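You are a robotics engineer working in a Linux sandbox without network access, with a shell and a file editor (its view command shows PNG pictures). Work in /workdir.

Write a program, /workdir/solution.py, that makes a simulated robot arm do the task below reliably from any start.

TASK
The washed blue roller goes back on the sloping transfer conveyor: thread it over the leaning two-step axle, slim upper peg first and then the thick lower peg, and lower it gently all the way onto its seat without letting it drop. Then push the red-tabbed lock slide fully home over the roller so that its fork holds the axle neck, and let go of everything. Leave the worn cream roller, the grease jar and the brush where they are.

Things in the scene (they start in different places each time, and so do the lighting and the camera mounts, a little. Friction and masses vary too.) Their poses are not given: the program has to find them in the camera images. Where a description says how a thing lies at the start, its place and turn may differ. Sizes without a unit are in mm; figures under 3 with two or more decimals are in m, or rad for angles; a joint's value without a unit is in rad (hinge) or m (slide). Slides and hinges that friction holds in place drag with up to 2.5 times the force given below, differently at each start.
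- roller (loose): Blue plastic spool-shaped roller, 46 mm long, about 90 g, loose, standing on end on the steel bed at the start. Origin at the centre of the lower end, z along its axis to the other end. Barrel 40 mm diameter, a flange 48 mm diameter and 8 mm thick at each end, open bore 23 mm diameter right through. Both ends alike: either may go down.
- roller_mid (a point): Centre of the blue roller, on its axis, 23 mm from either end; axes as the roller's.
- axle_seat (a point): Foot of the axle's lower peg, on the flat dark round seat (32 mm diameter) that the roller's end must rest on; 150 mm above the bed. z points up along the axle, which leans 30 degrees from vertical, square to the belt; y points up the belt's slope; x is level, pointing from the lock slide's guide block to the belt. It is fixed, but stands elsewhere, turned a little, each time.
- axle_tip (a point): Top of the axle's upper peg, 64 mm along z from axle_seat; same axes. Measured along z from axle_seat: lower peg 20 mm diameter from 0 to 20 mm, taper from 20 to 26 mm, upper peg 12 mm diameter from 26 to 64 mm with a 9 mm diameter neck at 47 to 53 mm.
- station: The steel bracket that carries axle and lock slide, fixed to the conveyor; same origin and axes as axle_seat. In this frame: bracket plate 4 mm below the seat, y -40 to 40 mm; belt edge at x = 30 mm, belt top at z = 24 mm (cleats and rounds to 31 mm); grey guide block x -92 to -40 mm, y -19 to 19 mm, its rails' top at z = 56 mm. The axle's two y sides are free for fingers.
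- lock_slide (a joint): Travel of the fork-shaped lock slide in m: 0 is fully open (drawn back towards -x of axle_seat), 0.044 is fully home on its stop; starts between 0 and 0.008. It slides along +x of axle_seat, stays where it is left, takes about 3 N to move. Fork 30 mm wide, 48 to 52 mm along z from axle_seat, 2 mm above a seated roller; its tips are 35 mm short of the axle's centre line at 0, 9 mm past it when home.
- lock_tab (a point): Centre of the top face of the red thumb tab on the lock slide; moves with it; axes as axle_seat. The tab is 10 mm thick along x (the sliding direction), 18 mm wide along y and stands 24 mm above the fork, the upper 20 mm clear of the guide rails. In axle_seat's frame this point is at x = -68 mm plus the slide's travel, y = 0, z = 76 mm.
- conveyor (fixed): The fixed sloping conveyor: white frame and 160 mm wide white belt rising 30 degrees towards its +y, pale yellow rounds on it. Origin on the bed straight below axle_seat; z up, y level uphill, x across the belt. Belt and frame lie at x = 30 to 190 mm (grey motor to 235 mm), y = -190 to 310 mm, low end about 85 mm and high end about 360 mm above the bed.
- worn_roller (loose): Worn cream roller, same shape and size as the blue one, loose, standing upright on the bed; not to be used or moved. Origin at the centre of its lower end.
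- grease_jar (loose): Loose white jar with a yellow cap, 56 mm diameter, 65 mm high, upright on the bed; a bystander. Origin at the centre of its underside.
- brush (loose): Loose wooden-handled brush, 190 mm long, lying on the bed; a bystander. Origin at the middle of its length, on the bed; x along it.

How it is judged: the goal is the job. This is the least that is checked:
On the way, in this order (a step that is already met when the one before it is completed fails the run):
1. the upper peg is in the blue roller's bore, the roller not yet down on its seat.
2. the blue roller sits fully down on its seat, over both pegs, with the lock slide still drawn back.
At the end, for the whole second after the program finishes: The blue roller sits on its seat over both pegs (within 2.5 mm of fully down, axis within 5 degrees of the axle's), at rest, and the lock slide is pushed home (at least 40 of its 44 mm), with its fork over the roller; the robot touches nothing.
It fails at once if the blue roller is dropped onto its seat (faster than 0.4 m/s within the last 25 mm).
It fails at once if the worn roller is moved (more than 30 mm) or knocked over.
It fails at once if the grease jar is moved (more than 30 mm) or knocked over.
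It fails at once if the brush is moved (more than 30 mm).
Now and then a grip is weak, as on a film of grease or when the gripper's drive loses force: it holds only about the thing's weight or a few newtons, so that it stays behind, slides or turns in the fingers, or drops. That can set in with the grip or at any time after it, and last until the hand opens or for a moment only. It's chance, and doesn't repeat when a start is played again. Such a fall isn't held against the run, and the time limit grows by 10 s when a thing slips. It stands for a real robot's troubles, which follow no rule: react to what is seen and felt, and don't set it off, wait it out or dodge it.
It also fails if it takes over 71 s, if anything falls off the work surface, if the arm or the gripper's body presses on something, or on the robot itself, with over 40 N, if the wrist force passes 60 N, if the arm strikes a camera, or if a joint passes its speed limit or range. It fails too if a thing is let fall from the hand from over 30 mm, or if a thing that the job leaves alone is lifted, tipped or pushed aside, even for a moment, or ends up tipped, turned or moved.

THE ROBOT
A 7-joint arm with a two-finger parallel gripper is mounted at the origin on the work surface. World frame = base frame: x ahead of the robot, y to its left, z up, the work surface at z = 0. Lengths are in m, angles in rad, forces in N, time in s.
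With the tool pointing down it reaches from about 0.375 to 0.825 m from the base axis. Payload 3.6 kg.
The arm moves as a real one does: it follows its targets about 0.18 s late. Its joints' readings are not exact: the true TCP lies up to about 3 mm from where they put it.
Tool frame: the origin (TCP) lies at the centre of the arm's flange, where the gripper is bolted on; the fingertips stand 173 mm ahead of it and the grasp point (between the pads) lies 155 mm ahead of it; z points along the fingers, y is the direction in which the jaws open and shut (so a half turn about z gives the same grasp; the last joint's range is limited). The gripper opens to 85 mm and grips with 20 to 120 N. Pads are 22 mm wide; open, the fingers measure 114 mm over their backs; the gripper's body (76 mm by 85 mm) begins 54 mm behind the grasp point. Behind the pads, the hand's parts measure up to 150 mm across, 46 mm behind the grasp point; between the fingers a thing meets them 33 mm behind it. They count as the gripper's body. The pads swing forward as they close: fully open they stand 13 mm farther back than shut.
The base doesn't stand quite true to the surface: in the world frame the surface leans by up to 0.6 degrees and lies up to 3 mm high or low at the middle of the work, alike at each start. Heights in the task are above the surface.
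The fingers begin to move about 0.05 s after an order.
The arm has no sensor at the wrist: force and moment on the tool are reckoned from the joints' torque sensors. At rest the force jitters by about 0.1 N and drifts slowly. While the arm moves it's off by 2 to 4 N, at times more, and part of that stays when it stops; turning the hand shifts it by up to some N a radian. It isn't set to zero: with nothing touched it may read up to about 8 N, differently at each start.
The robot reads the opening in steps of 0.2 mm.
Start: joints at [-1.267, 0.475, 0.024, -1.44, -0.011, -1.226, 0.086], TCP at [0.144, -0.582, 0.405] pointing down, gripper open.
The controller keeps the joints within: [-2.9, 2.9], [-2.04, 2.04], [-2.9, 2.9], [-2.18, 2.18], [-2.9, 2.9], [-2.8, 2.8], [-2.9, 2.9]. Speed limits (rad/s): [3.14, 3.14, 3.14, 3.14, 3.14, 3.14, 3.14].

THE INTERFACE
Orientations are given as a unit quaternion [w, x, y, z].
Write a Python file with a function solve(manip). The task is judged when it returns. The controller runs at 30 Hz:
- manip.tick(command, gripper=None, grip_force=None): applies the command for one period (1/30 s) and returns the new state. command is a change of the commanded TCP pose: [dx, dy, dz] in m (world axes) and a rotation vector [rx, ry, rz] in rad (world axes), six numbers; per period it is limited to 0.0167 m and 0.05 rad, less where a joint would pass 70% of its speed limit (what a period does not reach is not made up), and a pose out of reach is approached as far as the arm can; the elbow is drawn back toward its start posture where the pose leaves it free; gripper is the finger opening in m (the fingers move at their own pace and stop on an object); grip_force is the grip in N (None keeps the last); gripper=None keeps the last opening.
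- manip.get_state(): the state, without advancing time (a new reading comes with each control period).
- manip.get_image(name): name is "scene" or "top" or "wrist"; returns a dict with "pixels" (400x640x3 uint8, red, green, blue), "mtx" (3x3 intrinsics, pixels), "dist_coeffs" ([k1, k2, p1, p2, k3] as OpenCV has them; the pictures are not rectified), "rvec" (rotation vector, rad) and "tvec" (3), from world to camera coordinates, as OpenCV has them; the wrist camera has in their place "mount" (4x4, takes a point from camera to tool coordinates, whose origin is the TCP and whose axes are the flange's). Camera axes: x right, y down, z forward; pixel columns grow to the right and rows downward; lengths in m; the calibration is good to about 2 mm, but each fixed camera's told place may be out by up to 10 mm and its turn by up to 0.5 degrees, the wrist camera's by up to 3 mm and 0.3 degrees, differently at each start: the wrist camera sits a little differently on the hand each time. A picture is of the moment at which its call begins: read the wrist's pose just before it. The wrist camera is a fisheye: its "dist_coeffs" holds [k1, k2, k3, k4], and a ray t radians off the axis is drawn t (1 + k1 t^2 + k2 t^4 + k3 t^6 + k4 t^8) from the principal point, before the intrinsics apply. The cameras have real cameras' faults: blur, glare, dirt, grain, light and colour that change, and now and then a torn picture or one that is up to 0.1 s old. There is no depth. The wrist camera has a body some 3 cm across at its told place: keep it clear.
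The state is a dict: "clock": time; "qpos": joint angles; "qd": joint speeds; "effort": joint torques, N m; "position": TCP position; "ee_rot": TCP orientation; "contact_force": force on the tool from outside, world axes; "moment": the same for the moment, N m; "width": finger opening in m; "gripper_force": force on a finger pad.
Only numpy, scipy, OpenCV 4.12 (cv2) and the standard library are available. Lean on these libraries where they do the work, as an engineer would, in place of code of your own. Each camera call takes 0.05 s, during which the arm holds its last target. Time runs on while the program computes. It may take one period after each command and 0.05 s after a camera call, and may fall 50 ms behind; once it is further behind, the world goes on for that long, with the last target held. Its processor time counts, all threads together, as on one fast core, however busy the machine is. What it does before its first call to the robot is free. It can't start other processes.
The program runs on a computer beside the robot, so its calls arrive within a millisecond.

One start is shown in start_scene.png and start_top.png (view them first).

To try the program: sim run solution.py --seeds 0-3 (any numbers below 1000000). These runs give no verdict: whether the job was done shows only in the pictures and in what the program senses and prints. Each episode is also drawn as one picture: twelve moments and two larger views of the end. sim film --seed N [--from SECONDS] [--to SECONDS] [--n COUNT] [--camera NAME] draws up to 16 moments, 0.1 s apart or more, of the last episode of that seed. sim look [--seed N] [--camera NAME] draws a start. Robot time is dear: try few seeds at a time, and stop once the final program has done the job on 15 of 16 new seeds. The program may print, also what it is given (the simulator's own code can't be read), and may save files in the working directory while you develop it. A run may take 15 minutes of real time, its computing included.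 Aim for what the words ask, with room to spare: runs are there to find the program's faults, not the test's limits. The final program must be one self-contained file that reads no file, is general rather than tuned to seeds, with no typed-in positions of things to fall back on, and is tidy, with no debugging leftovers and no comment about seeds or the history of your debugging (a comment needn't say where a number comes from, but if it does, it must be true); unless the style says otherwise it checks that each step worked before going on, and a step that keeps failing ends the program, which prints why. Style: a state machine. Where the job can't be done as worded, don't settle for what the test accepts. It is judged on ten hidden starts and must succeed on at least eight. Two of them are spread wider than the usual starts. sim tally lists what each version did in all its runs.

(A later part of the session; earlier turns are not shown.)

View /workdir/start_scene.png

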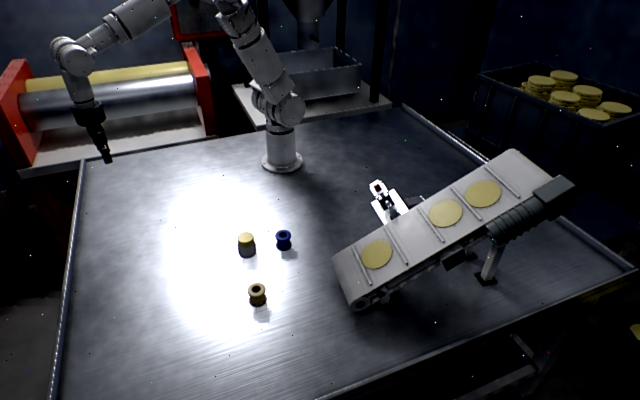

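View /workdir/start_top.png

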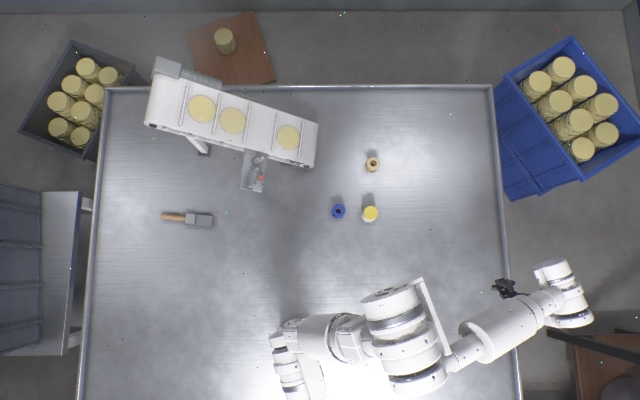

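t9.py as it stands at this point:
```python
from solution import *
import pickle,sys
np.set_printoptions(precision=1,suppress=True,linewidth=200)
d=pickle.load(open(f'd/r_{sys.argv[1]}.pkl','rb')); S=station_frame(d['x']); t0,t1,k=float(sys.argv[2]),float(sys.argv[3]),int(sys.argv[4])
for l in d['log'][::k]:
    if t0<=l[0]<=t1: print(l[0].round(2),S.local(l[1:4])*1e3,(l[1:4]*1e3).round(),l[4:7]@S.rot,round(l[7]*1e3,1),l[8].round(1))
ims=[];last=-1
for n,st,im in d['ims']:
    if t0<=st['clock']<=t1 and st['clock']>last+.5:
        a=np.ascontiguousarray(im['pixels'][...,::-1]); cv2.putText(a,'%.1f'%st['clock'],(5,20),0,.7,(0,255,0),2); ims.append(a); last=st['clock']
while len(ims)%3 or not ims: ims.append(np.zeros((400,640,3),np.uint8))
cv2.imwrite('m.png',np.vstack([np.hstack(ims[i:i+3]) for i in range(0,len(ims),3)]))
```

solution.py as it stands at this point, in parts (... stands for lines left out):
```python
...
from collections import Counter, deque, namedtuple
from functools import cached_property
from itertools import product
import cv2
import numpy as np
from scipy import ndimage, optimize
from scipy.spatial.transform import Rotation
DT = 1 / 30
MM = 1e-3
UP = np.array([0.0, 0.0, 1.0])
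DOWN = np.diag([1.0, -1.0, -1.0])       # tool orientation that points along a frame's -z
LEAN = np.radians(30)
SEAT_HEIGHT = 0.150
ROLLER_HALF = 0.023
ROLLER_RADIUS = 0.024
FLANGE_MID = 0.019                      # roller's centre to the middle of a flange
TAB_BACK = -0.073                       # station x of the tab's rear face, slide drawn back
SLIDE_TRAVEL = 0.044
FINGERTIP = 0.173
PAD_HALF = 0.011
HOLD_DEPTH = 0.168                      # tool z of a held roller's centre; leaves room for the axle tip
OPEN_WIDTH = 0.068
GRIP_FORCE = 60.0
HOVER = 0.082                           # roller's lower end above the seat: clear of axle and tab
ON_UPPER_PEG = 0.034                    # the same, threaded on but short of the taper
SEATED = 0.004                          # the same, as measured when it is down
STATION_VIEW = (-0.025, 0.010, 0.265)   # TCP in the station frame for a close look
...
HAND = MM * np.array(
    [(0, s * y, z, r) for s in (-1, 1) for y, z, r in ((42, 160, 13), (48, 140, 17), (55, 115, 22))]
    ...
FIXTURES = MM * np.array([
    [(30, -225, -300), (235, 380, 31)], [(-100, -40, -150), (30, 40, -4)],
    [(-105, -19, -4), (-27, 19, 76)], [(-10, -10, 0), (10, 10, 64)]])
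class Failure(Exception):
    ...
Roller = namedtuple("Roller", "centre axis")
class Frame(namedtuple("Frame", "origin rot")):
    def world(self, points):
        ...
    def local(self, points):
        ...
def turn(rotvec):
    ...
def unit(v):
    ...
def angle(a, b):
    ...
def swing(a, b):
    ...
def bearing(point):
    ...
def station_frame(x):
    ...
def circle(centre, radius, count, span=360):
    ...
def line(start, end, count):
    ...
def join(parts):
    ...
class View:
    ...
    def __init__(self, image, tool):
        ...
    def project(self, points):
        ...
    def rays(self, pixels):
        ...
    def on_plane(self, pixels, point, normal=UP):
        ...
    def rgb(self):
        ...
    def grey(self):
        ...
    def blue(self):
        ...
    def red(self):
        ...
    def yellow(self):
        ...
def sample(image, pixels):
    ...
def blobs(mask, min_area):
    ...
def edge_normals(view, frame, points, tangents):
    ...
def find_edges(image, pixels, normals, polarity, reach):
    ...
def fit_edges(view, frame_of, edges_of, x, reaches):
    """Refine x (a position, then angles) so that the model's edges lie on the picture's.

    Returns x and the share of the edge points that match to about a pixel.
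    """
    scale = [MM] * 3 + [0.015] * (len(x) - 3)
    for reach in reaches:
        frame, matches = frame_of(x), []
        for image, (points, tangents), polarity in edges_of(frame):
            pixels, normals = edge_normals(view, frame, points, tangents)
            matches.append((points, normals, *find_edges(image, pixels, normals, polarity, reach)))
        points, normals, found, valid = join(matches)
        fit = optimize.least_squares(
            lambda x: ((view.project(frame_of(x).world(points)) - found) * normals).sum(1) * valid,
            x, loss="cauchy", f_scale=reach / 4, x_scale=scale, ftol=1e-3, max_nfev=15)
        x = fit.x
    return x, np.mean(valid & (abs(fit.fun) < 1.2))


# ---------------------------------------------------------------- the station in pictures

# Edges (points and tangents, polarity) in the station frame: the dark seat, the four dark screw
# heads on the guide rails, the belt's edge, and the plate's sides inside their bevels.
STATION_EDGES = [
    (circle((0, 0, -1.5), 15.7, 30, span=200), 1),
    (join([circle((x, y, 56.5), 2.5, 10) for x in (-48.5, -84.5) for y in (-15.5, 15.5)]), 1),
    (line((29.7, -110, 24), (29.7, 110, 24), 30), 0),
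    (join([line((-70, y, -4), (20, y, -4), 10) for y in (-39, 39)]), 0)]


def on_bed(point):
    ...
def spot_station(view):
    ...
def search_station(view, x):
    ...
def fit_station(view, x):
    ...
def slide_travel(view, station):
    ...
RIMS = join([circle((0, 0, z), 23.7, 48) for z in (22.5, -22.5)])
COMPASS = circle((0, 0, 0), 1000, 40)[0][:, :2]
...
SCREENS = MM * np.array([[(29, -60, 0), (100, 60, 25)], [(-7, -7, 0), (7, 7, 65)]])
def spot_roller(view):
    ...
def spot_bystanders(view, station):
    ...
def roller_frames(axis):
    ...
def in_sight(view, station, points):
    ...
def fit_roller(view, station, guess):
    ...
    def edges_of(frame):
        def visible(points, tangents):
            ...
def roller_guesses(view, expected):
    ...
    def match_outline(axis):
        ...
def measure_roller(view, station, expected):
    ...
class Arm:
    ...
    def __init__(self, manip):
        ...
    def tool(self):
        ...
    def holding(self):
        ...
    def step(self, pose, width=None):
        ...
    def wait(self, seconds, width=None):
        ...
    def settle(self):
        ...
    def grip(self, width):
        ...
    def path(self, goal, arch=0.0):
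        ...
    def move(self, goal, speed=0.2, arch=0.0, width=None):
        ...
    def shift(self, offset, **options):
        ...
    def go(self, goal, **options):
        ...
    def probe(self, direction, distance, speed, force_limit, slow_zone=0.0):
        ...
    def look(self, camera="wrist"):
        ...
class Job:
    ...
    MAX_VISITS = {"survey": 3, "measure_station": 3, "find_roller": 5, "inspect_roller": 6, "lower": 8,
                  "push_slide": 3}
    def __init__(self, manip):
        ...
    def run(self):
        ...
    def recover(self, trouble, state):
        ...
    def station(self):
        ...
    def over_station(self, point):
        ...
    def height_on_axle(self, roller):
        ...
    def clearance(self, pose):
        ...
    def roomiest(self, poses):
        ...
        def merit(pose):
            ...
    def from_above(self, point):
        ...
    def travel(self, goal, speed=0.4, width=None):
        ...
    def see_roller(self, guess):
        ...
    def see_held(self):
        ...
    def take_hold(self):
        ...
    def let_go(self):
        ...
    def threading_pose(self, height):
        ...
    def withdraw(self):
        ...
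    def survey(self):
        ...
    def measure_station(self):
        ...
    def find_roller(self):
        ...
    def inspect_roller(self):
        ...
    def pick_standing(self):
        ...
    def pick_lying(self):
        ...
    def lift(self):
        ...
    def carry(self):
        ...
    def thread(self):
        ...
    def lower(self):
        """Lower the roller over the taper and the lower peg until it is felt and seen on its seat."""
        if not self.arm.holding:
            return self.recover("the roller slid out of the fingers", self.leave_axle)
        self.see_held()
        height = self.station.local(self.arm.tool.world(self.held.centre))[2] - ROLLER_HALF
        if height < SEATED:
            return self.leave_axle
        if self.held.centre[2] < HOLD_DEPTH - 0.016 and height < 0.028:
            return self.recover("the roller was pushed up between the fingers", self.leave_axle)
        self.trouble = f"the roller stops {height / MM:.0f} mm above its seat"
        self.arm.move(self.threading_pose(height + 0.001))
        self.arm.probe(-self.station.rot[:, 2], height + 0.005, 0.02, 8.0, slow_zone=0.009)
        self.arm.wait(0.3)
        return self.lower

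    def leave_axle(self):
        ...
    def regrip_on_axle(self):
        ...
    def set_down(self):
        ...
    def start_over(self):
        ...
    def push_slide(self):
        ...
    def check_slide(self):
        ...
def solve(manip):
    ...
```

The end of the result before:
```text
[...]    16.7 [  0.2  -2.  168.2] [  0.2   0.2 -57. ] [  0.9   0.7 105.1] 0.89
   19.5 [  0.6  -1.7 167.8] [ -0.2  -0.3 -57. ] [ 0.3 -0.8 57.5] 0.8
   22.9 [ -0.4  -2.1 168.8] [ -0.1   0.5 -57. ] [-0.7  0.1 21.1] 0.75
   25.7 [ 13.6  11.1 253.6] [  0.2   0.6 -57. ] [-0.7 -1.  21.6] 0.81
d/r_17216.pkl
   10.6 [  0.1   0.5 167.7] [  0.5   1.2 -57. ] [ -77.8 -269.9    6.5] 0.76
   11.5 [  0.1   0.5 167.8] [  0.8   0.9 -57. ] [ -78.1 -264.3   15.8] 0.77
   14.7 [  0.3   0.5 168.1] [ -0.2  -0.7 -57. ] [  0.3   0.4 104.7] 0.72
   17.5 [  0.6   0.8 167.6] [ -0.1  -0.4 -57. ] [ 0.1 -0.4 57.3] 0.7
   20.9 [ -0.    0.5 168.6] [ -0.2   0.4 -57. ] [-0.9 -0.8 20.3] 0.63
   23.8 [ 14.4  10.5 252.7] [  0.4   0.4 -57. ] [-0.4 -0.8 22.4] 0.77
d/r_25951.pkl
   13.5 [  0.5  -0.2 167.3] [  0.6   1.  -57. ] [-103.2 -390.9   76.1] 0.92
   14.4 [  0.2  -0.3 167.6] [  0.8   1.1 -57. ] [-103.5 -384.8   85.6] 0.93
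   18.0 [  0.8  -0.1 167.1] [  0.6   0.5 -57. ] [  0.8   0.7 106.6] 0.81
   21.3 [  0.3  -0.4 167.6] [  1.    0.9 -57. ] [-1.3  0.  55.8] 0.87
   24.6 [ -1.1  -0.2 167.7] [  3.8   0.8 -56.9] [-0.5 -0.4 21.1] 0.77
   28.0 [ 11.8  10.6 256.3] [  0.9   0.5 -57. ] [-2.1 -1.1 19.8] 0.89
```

```bash
cd /workdir; cat > t11.py <<'E'
from solution import *
import solution,pickle,glob,sys
np.set_printoptions(precision=1,suppress=True,linewidth=200)
D=[pickle.load(open(f,'rb')) for f in sorted(glob.glob('d/r_*.pkl'))]
mk=lambda n,st,im:View(im,Frame(st['position'],Rotation.from_quat(st['ee_rot'],scalar_first=True).as_matrix()))
for xs,z,zs,xb in [((-48.5,-84.5),56.5,-1.5,29.7),((-48,-84),57,-1.5,30),((-48,-84),57.5,-1,30),((-48,-84),58,-1,30),((-48,-84),58,0,30),((-47.5,-83.5),58,0,30)]:
    E=[(circle((0,0,zs),15.7,30,span=200),1),(join([circle((x,y,z),2.5,10) for x in xs for y in (-15.5,15.5)]),1),(line((xb,-110,24),(xb,110,24),30),0),STATION_EDGES[3]]
    print(xs,z,zs,xb)
    for d in D:
        o=[]
        for k in (1,2):
            v=mk(*d['ims'][k]); o.append(fit_edges(v,station_frame,lambda f:[(v.grey,a,b) for a,b in E],d['x'],(5,3,2,2)))
        S=station_frame(o[1][0]); v=mk(*d['ims'][-4]); r,s=fit_roller(v,S,Roller(S.world([0,0,.023]),S.rot[:,2]))
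        print('    ',round(o[0][1],2),round(o[1][1],2),S.local(o[0][0][:3])*1e3,S.local(r.centre)*1e3,slide_travel(mk(*d['ims'][-1]),S)*1e3)
E
python3 t11.py
```

```text
(-48.5, -84.5) 56.5 -1.5 29.7
     0.92 0.88 [-0.1  0.4 -0.2] [-0.7 -1.  21.6] 43.75000000000001
     0.97 0.96 [-0.   0.5 -0.1] [-0.3 -0.9 22.8] 44.0
     0.94 0.9 [-0.2  0.7 -0.3] [-2.1 -1.1 19.7] 44.25
(-48, -84) 57 -1.5 30
     0.9 0.83 [-0.   0.5 -0. ] [-0.4 -0.9 21.8] 44.0
     0.96 0.97 [0.  0.5 0.1] [-0.  -0.8 23.1] 44.25
     0.96 0.89 [-0.2  0.7 -0.3] [-1.9 -1.  19.8] 44.25
(-48, -84) 57.5 -1 30
     0.88 0.85 [-0.   0.5 -0. ] [-0.3 -0.9 22.4] 43.75000000000001
     0.95 0.97 [0.1 0.5 0.2] [ 0.1 -0.8 23.6] 44.0
     0.94 0.89 [-0.2  0.7 -0.3] [-1.8 -1.  20.4] 44.25
(-48, -84) 58 -1 30
     0.88 0.84 [-0.   0.5  0. ] [-0.3 -0.9 23. ] 43.75000000000001
     0.95 0.98 [0.1 0.5 0.2] [ 0.1 -0.8 24.2] 44.0
     0.94 0.88 [-0.3  0.7 -0.4] [-1.7 -1.1 21. ] 44.0
(-48, -84) 58 0 30
     0.86 0.84 [-0.   0.5 -0. ] [-0.3 -0.9 23. ] 43.75000000000001
     0.95 0.98 [0.1 0.5 0.2] [ 0.1 -0.8 24.2] 44.0
     0.93 0.9 [-0.3  0.6 -0.4] [-1.8 -1.  20.9] 44.0
(-47.5, -83.5) 58 0 30
     0.87 0.82 [-0.   0.5  0.2] [-0.4 -0.8 22.2] 44.0
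     0.94 0.95 [0.1 0.5 0.4] [ 0.  -0.7 23.4] 44.25
     0.92 0.92 [-0.2  0.6 -0.1] [-1.9 -1.  20.1] 44.25
```

```bash
cd /workdir; sed -i 's/circle((0, 0, -1.5), 15.7/circle((0, 0, -1), 15.7/; s/circle((x, y, 56.5), 2.5, 10) for x in (-48.5, -84.5)/circle((x, y, 58), 2.5, 10) for x in (-48, -84)/; s/line((29.7, -110, 24), (29.7, 110, 24), 30)/line((30, -110, 24), (30, 110, 24), 30)/; s/height + 0.005, 0.02, 8.0, slow_zone=0.009/height + 0.006, 0.02, 8.0, slow_zone=0.011/' solution.py; cat solution.py harness.py > dev.py; sim run dev.py --seeds 10-15
```

```text
seed 10: ran (34.62 s, 0.35 s of it while the program computed)
  peaks (forces smoothed over 0.04 s; joint_speed as a share of its limit): {'wrist_N': 16.61, 'joint_speed': 0.23}
  printed:
      0.0 s  survey
      0.0 s  measure_station
      6.1 s  inspect_roller
                tool [ -4.   -5.1 280.3] 0.9 st [  27.6 -365.3   59.3] w 68.0 0 [0.94, 0.89, 0.89, 0.89, 0.96, 0.96]
      8.8 s  pick_standing
                tool [  0.5   1.1 216.3] 0.8 st [  27.6 -365.4   61.2] w 68.0 0 [0.94, 0.94]
     12.1 s  lift
                tool [  0.3  -2.  167.4] 0.7 st [  28.7 -363.4   61.4] w 45.9 59 [0.94, 0.94]
                tool [ -0.2  -2.3 168.1] 1.3 st [  27.7 -357.7   69.8] w 45.9 61 [0.98, 0.96]
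     14.1 s  carry
                tool [  0.   -2.2 168. ] 0.6 st [  0.1  -0.2 105. ] w 45.9 61 [0.85, 0.85]
     16.6 s  thread
     19.3 s  lower
                tool [ -0.   -2.2 168. ] 0.8 st [-0.1 -0.1 56.9] w 45.9 61 [0.77, 0.76]
     22.7 s  lower
                tool [  0.8  -1.8 167.4] 1.2 st [ 0.4 -1.9 23.2] w 45.9 62 [0.68, 0.25, 0.27, 0.26, 0.52, 0.69, 0.29, 0.24, 0.29, 0.4]
     22.9 s  leave_axle
                tool [ 15.1  10.8 251.2] 0.9 st [ 0.2 -0.9 23.7] w 68.0 0 [0.78, 0.81]
     25.9 s  push_slide
     33.2 s  check_slide
    Done: the roller is on its seat and the slide is home (43.8 mm).
    key 52969 station [491.1  50.5 151.1] -8.1 stand [ 469.2 -296.9   21.4] by 13 q max [1.3 0.7 0.4 2.  0.6 1.3 0.4] q6 -0.71
seed 11: ran (39.73 s, 0.12 s of it while the program computed)
  peaks (forces smoothed over 0.04 s; joint_speed as a share of its limit): {'wrist_N': 19.87, 'joint_speed': 0.38}
  printed:
      0.0 s  survey
      0.1 s  measure_station
      6.4 s  inspect_roller
                tool [ -1.2 -10.4 278.7] 0.5 st [ 224.6 -276.4   10.5] w 68.0 0 [0.99, 0.97, 0.97, 0.97, 0.33, 1.0, 1.0]
      9.4 s  pick_standing
                tool [ -4.6  -4.1 216.2] 0.4 st [ 227.2 -272.2   10.1] w 68.0 0 [0.96, 0.98]
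     15.6 s  lift
                tool [  2.5   1.2 167.5] 0.6 st [ 227.1 -272.4   11.4] w 45.4 63 [0.88, 0.88]
                tool [  2.5   1.2 167.7] 0.4 st [ 226.3 -267.    20.8] w 45.4 64 [0.84, 0.84]
     17.6 s  carry
                tool [  2.6   1.  167. ] 0.8 st [  0.    0.2 105.8] w 45.4 64 [0.95, 0.94]
     20.9 s  thread
     24.2 s  lower
                tool [  1.9   1.  167.6] 1.5 st [-1.2 -0.2 56. ] w 45.4 64 [0.85, 0.79]
     27.5 s  lower
                tool [  1.8   0.7 166.4] 3.1 st [ 0.4 -0.4 24. ] w 45.4 65 [0.84, 0.88]
     27.6 s  leave_axle
                tool [ 13.5  11.7 251. ] 1.2 st [-0.6 -1.4 24.5] w 68.0 0 [0.91, 0.87]
     30.4 s  push_slide
     38.3 s  check_slide
    Done: the roller is on its seat and the slide is home (44.5 mm).
    key 45708 station [498.7  89.2 150.1] -11.3 stand [ 674.1 -191.5   22.8] by 2 q max [1.3 0.9 0.4 2.  0.6 1.2 1.3] q6 -0.94
seed 12: ran (38.17 s, 0.13 s of it while the program computed)
  peaks (forces smoothed over 0.04 s; joint_speed as a share of its limit): {'wrist_N': 23.22, 'joint_speed': 0.29}
  printed:
      0.0 s  survey
      0.0 s  measure_station
      6.0 s  inspect_roller
                tool [ -1.4   2.9 276.2] 0.5 st [   1.9 -407.    85.1] w 68.0 0 [0.98, 0.98, 0.98, 0.98, 0.96, 0.96]
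      8.3 s  pick_standing
                tool [  1.4  -0.4 216.1] 0.8 st [   2.7 -406.7   87. ] w 68.0 0 [1.0, 1.0]
     13.9 s  lift
                tool [  0.6  -0.2 167.7] 0.9 st [   3.3 -406.8   87.9] w 45.4 61 [0.93, 0.93]
                tool [  0.6  -0.1 167.8] 0.9 st [   2.5 -401.1   97.5] w 45.4 61 [0.89, 0.91]
     15.8 s  carry
                tool [  0.1  -0.2 168.4] 0.8 st [ -0.5   0.  104.5] w 45.4 61 [0.89, 0.93]
     18.7 s  thread
     21.9 s  lower
                tool [ -0.2  -0.2 168.6] 0.9 st [-0.9 -0.4 56.2] w 45.4 61 [0.85, 0.89]
     25.1 s  lower
                tool [ -0.5  -0.2 168.4] 1.9 st [ 0.3  0.4 22.9] w 45.4 62 [0.8, 0.82]
     25.2 s  leave_axle
                tool [ 13.8  12.  253.1] 0.2 st [-0.2 -1.4 22.4] w 68.0 0 [0.99, 0.99]
     28.0 s  push_slide
     36.7 s  check_slide
    Done: the roller is on its seat and the slide is home (44.0 mm).
    key 35287 station [589.2 234.3 153.7] -7.5 stand [ 540.  -158.4   25.7] by 13 q max [1.3 0.7 0.5 1.9 0.6 1.2 1.1] q6 -0.73
seed 13: ran (38.14 s, 0.51 s of it while the program computed)
  peaks (forces smoothed over 0.04 s; joint_speed as a share of its limit): {'wrist_N': 17.44, 'joint_speed': 0.28}
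  printed:
      0.0 s  survey
      0.0 s  measure_station
      6.1 s  inspect_roller
                tool [-12.8   7.2 277.8] 0.5 st [   6.8 -437.8  102.8] w 68.0 0 [0.99, 0.96, 0.96, 0.93, 0.24, 0.96, 0.95]
      8.6 s  pick_standing
                tool [ -0.4  -1.3 215.5] 0.6 st [   7.1 -435.5  104.5] w 68.0 0 [1.0, 1.0]
     14.3 s  lift
                tool [  0.2   1.5 168. ] 0.3 st [   5.9 -435.9  105.4] w 45.7 61 [0.89, 0.9]
                tool [  0.2   1.6 168.1] 0.4 st [   5.2 -430.3  114.9] w 45.7 61 [0.87, 0.84]
     16.2 s  carry
                tool [  0.2   1.6 168.1] 0.2 st [  0.    0.  105.1] w 45.7 61 [0.85, 0.83]
     19.0 s  thread
     22.2 s  lower
                tool [  0.2   1.7 168. ] 0.3 st [-0.6 -0.4 56.6] w 45.7 61 [0.76, 0.78]
     25.6 s  lower
                tool [ -0.6   1.4 167.9] 2.0 st [ 0.2  0.6 23.1] w 45.7 62 [0.72, 0.32, 0.27, 0.36, 0.31, 0.68, 0.29, 0.25, 0.31, 0.26]
     25.7 s  leave_axle
                tool [ 12.9  11.5 253.8] 0.6 st [-1.2 -0.9 21.7] w 68.0 0 [0.82, 0.86]
     28.7 s  push_slide
     36.7 s  check_slide
    Done: the roller is on its seat and the slide is home (43.8 mm).
    key 16432 station [579.2 236.2 152. ] -5.6 stand [ 544.6 -191.9   24.7] by 13 q max [1.3 0.7 0.5 1.9 0.6 1.2 0.9] q6 -0.75
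seed 14: ran (36.84 s, 0.14 s of it while the program computed)
  peaks (forces smoothed over 0.04 s; joint_speed as a share of its limit): {'wrist_N': 18.04, 'joint_speed': 0.22}
  printed:
      0.0 s  survey
      0.0 s  measure_station
      5.8 s  inspect_roller
                tool [ -0.6   6.3 275.5] 0.5 st [ -34.6 -416.    93.4] w 68.0 0 [0.99, 0.96, 0.96, 0.96, 1.0, 1.0]
      8.8 s  pick_standing
                tool [ -0.1  -0.2 217.5] 1.0 st [ -34.6 -415.5   93.7] w 68.0 0 [1.0, 1.0]
     13.4 s  lift
                tool [  0.3   0.7 167.7] 1.1 st [ -35.1 -415.9   94.2] w 45.7 59 [0.94, 0.93]
                tool [  0.1   0.8 168.1] 1.0 st [ -35.8 -410.1  103.5] w 45.7 61 [0.91, 0.94]
     15.3 s  carry
                tool [  0.2   0.8 168.1] 0.9 st [  0.1   0.1 105.2] w 45.7 61 [0.91, 0.93]
     18.3 s  thread
     21.1 s  lower
                tool [  0.3   0.8 167.9] 0.8 st [-0.1 -0.2 56.8] w 45.7 61 [0.82, 0.82]
     24.5 s  lower
                tool [ -0.1   0.6 168.2] 0.9 st [-0.1 -1.6 23.2] w 45.7 62 [0.93, 0.93]
     24.5 s  leave_axle
                tool [ 14.6  11.2 252.4] 0.3 st [ 0.1 -1.4 23.1] w 68.0 0 [0.99, 1.0]
     27.5 s  push_slide
     35.4 s  check_slide
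    Done: the roller is on its seat and the slide is home (43.8 mm).
    key 43239 station [526.  186.5 151.6] 9.7 stand [ 560.3 -220.3   25. ] by 13 q max [1.3 0.7 0.5 1.8 0.5 1.3 0.4] q6 -0.79
seed 15: ran (36.92 s, 0.05 s of it while the program computed)
  peaks (forces smoothed over 0.04 s; joint_speed as a share of its limit): {'wrist_N': 19.9, 'joint_speed': 0.23}
  printed:
      0.0 s  survey
      0.0 s  measure_station
      6.2 s  inspect_roller
                tool [ -1.7  -2.2 275.1] 0.6 st [  77.2 -527.9  155.3] w 68.0 0 [0.96, 0.91, 0.93, 0.93, 0.99, 0.99]
      9.5 s  pick_standing
                tool [  0.9   0.7 216.2] 0.8 st [  77.2 -528.3  156.4] w 68.0 0 [1.0, 1.0]
     13.5 s  lift
                tool [ -0.6  -2.8 169.4] 1.0 st [  78.2 -526.   155.4] w 45.4 60 [0.93, 0.91]
                tool [ -0.7  -2.7 169.8] 1.1 st [  77.4 -520.3  164.4] w 45.4 61 [0.95, 0.94]
     15.4 s  carry
                tool [ -0.8  -2.7 169.9] 0.9 st [ -0.2   0.  104.8] w 45.4 61 [0.94, 0.95]
     18.6 s  thread
     21.4 s  lower
                tool [ -0.9  -2.8 169.9] 1.0 st [-0.2 -0.2 56.9] w 45.4 61 [0.88, 0.88]
     24.8 s  lower
                tool [ -1.   -2.9 169.8] 1.0 st [ 1.  -0.7 22.9] w 45.4 62 [0.95, 0.95]
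     24.8 s  leave_axle
                tool [ 14.6  11.6 252.6] 0.6 st [-0.4 -1.5 22.4] w 68.0 0 [0.99, 0.99]
     27.6 s  push_slide
     35.5 s  check_slide
    Done: the roller is on its seat and the slide is home (44.0 mm).
    key 18434 station [496.  223.3 154.5] -11.0 stand [ 469.6 -317.2   25.8] by 13 q max [1.3 0.7 0.4 2.  0.6 1.2 0.1] q6 -0.73
seed 10 drawn, picture: /workdir/pics/film_15_10.png
seed 11 drawn, picture: /workdir/pics/film_15_11.png
seed 12 drawn, picture: /workdir/pics/film_15_12.png
seed 13 drawn, picture: /workdir/pics/film_15_13.png
seed 14 drawn, picture: /workdir/pics/film_15_14.png
seed 15 drawn, picture: /workdir/pics/film_15_15.png
6 run
```

View /workdir/pics/film_15_11.png

```bash
cd /workdir; python3 t9.py 45708 0 22 6 | sed -n 30,105p; cat > t12.py <<'E'
from solution import *
import pickle,glob
ims=[]
for f in sorted(glob.glob('d/r_*.pkl'))[:12]:
    d=pickle.load(open(f,'rb')); v=View(d['ims'][0][2],None); a=np.ascontiguousarray(v.pixels[...,::-1])
    S=station_frame(spot_station(v))
    for x,y,r,h in spot_bystanders(v,S): cv2.circle(a,tuple(v.project([x,y,.045])[0].astype(int)),int(r*290),(0,0,255),1)
    cv2.putText(a,f,(5,20),0,.6,(0,255,0),2); ims.append(a[:300])
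while len(ims)%3: ims.append(0*ims[0])
cv2.imwrite('m0.png',np.vstack([np.hstack(ims[i:i+3]) for i in range(0,len(ims),3)]))
E
python3 t12.py
```

View /workdir/m0.png

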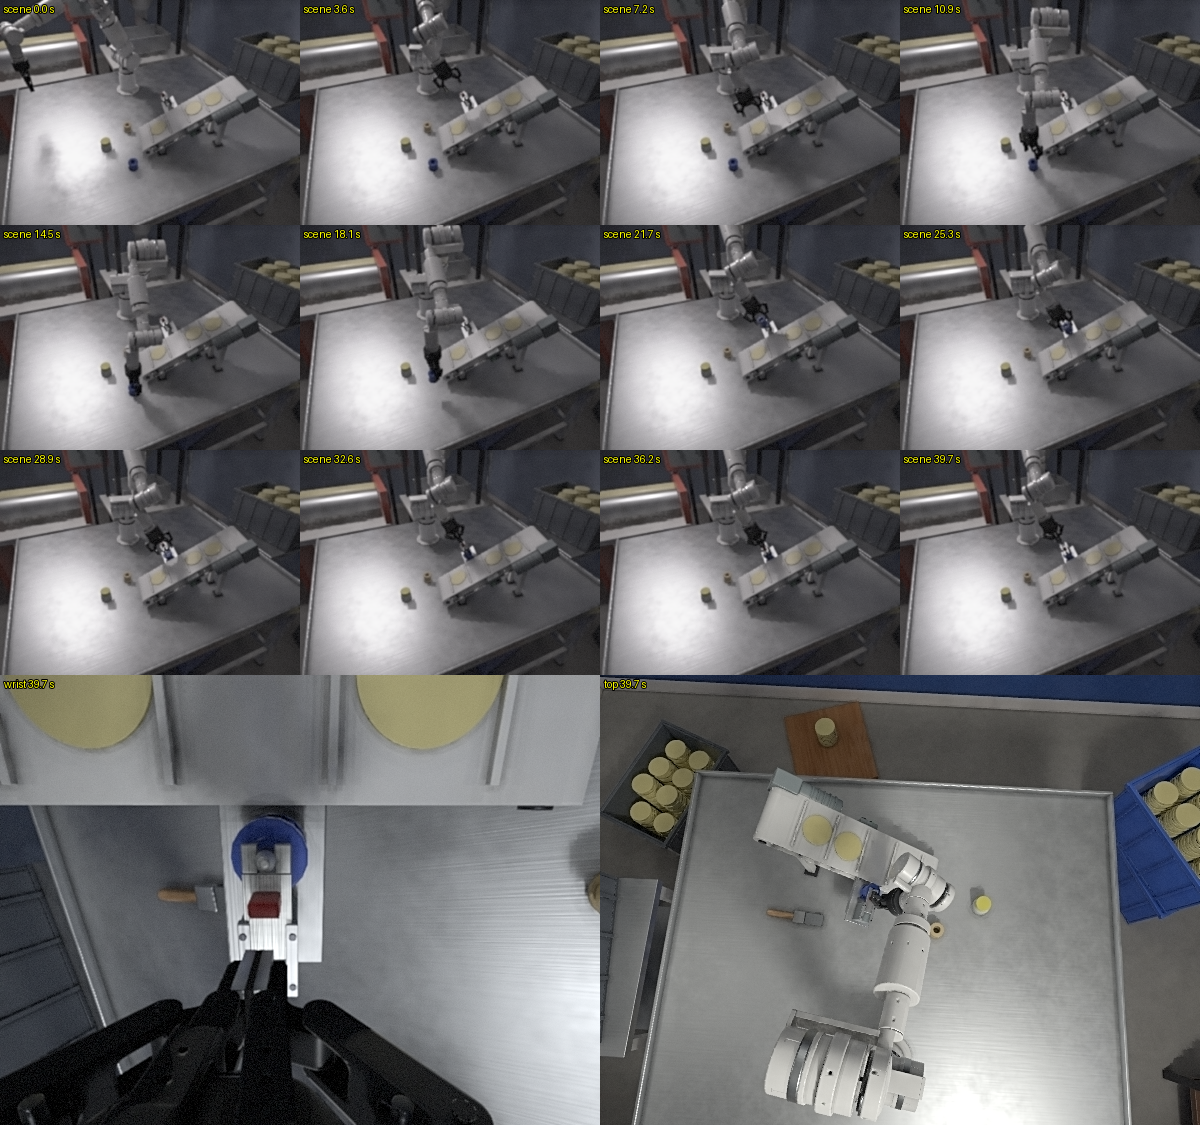

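```text
6.1 [-25.   11.2 264.3] [450. -26. 385.] [ 0.2 -1.8  0.1] 68.0 0.0
6.45 [-25.   10.6 264.6] [450. -27. 385.] [-0.6 -0.5  0.4] 68.0 0.0
6.65 [-23.9  10.2 264.6] [451. -27. 384.] [-2.5  1.1 -1.2] 68.0 0.0
6.85 [-10.5   4.5 262.7] [463. -34. 380.] [-3.3  1.  -0.9] 68.0 0.0
7.05 [ 28.5 -19.8 261.8] [498. -62. 367.] [-0.5  0.4 -0.7] 68.0 0.0
7.25 [ 87.9 -56.3 259.8] [ 550. -103.  347.] [ 1.3  1.2 -0.5] 68.0 0.0
7.45 [150.6 -96.9 258.1] [ 605. -149.  325.] [-0.8  2.  -3.4] 68.0 0.0
7.65 [ 197.5 -130.6  257.9] [ 645. -187.  308.] [1.5 1.2 0.2] 68.0 0.0
7.85 [ 219.6 -143.3  256.2] [ 664. -201.  300.] [ 0.4  0.9 -3.9] 68.0 0.0
8.05 [ 224.  -146.3  257.8] [ 668. -205.  300.] [-1.3  0.9 -0.8] 68.0 0.0
8.25 [ 224.7 -146.   257.6] [ 669. -205.  300.] [ 0.3 -0.3 -0.4] 68.0 0.0
8.45 [ 225.2 -146.   257.3] [ 669. -205.  300.] [-0.3 -0.8 -0.2] 68.0 0.0
8.65 [ 225.6 -146.1  257.2] [ 670. -205.  300.] [-0.7 -0.6 -1.8] 68.0 0.0
8.85 [ 225.5 -146.5  256.6] [ 670. -205.  299.] [-0.7  0.  -1.1] 68.0 0.0
9.05 [ 225.1 -146.9  255.9] [ 669. -205.  298.] [-0.6 -0.7 -0.3] 68.0 0.0
9.25 [ 224.9 -146.3  256.8] [ 669. -205.  299.] [-0.8 -0.4 -0.2] 68.0 0.0
9.55 [ 224.8 -146.   257.3] [ 669. -205.  300.] [-1.3  0.6 -0.8] 68.0 0.0
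9.75 [ 224.8 -146.1  257.1] [ 669. -205.  300.] [-2.1  3.1 -0.2] 68.0 0.0
9.95 [ 224.7 -146.5  257.3] [ 669. -206.  300.] [-3.  -0.3 -0.1] 68.0 0.0
10.15 [ 224.6 -147.5  253.9] [ 669. -205.  296.] [0.5 1.1 1.6] 68.0 0.0
10.35 [ 224.6 -150.4  246.1] [ 669. -203.  288.] [ 0.4  1.4 -1.6] 68.0 0.0
10.55 [ 224.6 -154.   236.3] [ 670. -202.  278.] [-1.3 -2.  -1.5] 68.0 0.0
10.75 [ 224.7 -157.7  225.9] [ 670. -200.  267.] [-0.9 -0.2  0.5] 68.0 0.0
10.95 [ 224.7 -161.1  216.5] [ 670. -198.  257.] [-0.7 -0.5  0.6] 68.0 0.0
11.15 [ 224.7 -163.5  209.2] [ 671. -196.  250.] [-2.5 -0.3 -1. ] 68.0 0.0
11.35 [ 224.7 -164.3  204.5] [ 671. -195.  245.] [ 0.   0.9 -1.2] 68.0 0.0
11.55 [ 224.6 -164.7  200.9] [ 671. -193.  242.] [-1.1 -0.8 -1. ] 68.0 0.0
11.75 [ 224.8 -165.   198.2] [ 672. -192.  239.] [-1.7 -0.5 -0.5] 68.0 0.0
11.95 [ 224.7 -166.8  196.5] [ 671. -193.  237.] [ 0.1  0.7 -0.4] 68.0 0.0
12.15 [ 224.5 -168.9  197.3] [ 671. -195.  237.] [-0.5  0.8 -0.4] 68.0 0.0
12.35 [ 224.4 -169.4  199.5] [ 670. -196.  238.] [-0.2 -0.4 -0.3] 68.0 0.0
12.55 [ 224.4 -169.4  200.2] [ 670. -197.  239.] [-1.   0.1 -1.2] 68.0 0.0
12.85 [ 224.5 -168.3  199.8] [ 671. -196.  239.] [-1.  -0.5 -2.1] 68.0 0.0
13.05 [ 224.6 -167.9  198.5] [ 671. -195.  238.] [-1.4  0.6 -2.6] 68.0 0.0
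13.25 [ 225.4 -169.5  193.4] [ 672. -194.  233.] [-2.5 -0.3 -0.4] 68.0 0.0
13.45 [ 226.2 -177.3  175.8] [ 673. -192.  214.] [-1.   2.7 -1.7] 68.0 0.0
13.65 [ 226.9 -183.8  160.9] [ 674. -190.  198.] [-1.5 -1.  -1.6] 68.0 0.0
13.85 [ 227.3 -186.2  155.6] [ 675. -190.  192.] [-3.1 -0.6 -2.4] 68.0 0.0
14.05 [ 227.3 -186.6  154.7] [ 675. -190.  191.] [-2.3  0.3 -1.9] 68.0 0.0
14.25 [ 227.3 -187.   154. ] [ 675. -190.  190.] [-1.5  1.4 -0.6] 68.0 0.0
14.45 [ 227.2 -187.4  153.3] [ 675. -190.  189.] [-2.2  0.6 -0.1] 68.0 0.0
14.65 [ 227.1 -187.7  152.7] [ 674. -190.  189.] [-1.7  1.3  0.4] 68.0 0.0
14.85 [ 227.3 -187.1  153.8] [ 675. -190.  190.] [-1.7  1.3  0.7] 68.0 0.0
15.05 [ 227.3 -186.7  154.5] [ 675. -190.  191.] [-1.9  1.  -0.1] 68.0 0.0
15.25 [ 227.3 -186.6  154.7] [ 675. -190.  191.] [-1.8  1.3 -0.3] 68.0 0.0
15.45 [ 227.4 -186.3  155.1] [ 675. -190.  191.] [-0.7 -0.2 -0.8] 45.6 64.0
15.75 [ 227.4 -186.3  155.1] [ 675. -190.  191.] [-1.9  2.6  2.9] 45.4 63.5
15.95 [ 227.4 -186.3  155.2] [ 675. -190.  191.] [-1.7  0.7 -1.1] 45.4 63.8
16.15 [ 226.5 -183.9  159.3] [ 674. -190.  196.] [-0.8 -0.3 -1.5] 45.4 63.9
16.35 [ 226.3 -181.5  163.4] [ 674. -189.  201.] [-0.1 -0.1 -2.1] 45.4 63.9
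16.65 [ 227.1 -180.7  164.8] [ 674. -190.  202.] [-1.4 -1.4 -2.9] 45.4 63.9
16.85 [ 227.2 -180.2  165.7] [ 674. -190.  204.] [-2.6 -0.1 -3.7] 45.4 63.9
17.05 [ 227.2 -174.5  175.5] [ 675. -190.  215.] [-2.1 -0.6 -1.9] 45.4 63.9
17.25 [ 227.5 -161.9  197.5] [ 675. -190.  240.] [-3.1 -1.9 -3.7] 45.4 63.9
17.45 [ 227.6 -149.4  219.1] [ 675. -190.  265.] [-1.5 -2.5 -2.7] 45.4 63.9
17.65 [ 227.4 -144.1  228.4] [ 675. -190.  276.] [ 1.1  0.3 -4. ] 45.4 63.9
17.85 [ 227.3 -142.6  230.4] [ 675. -189.  278.] [-1.3 -0.4 -2.3] 45.4 63.9
18.05 [ 222.5 -139.5  232. ] [ 670. -187.  281.] [-1.3 -2.  -2.7] 45.4 63.9
18.25 [ 209.7 -131.9  234.1] [ 659. -179.  287.] [ 0.2  0.1 -1.8] 45.4 63.9
18.45 [ 188.3 -118.6  238.3] [ 640. -165.  297.] [-1.  -2.2 -2.9] 45.4 63.9
18.65 [ 159.2 -100.4  243.9] [ 614. -147.  311.] [ 0.  -0.6 -2.2] 45.4 64.0
18.85 [125.4 -79.2 250.5] [ 584. -125.  328.] [-0.7 -0.7 -1.9] 45.4 64.0
19.05 [ 90.3 -58.9 258.3] [ 552. -105.  344.] [ 0.2 -1.3 -1.7] 45.4 64.0
19.25 [ 57.4 -37.9 264.3] [523. -84. 360.] [-1.  -1.3 -2. ] 45.4 64.0
19.45 [ 30.4 -21.4 269.4] [498. -67. 373.] [-2.1 -0.8 -2.8] 45.4 64.0
19.65 [ 11.5  -8.9 272.6] [482. -54. 382.] [-0.2 -1.7 -2.7] 45.4 64.0
19.85 [  1.7  -1.  273.5] [473. -46. 386.] [ 1.  -2.2 -1.1] 45.4 64.0
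20.05 [ -2.    1.5 272.8] [470. -43. 387.] [ 1.1 -1.5 -1.7] 45.4 64.0
20.25 [ -3.6   1.1 272.8] [469. -43. 387.] [ 0.4 -0.6 -4.2] 45.4 64.0
20.45 [ -3.6   1.5 273.3] [469. -43. 388.] [-0.2 -3.  -3.3] 45.4 63.9
20.65 [ -2.9   1.4 273. ] [469. -43. 387.] [-1.1 -2.4 -2.3] 45.4 64.0
20.85 [ -2.6   1.3 272.8] [470. -43. 387.] [-1.6 -1.5 -1.9] 45.4 63.9
21.15 [ -2.5   1.3 272.6] [470. -43. 387.] [-1.7 -0.7 -1.9] 45.4 63.9
21.35 [ -2.1   1.4 270.1] [470. -42. 385.] [ 0.2 -1.6 -1.9] 45.4 63.9
21.55 [ -1.5   1.6 267.5] [471. -40. 383.] [-0.9 -1.5 -1.7] 45.4 64.0
21.75 [ -2.    1.3 266.4] [471. -40. 381.] [-1.4 -0.6 -2.3] 45.4 64.0
Traceback (most recent call last):
  File "/workdir/t12.py", line 6, in <module>
    S=station_frame(spot_station(v))
  File "/workdir/solution.py", line 93, in station_frame
    return Frame(np.array(x[:3]), turn(x[3] * UP) @ turn([LEAN, 0, 0]))
                          ~^^^^
TypeError: 'NoneType' object is not subscriptable
```

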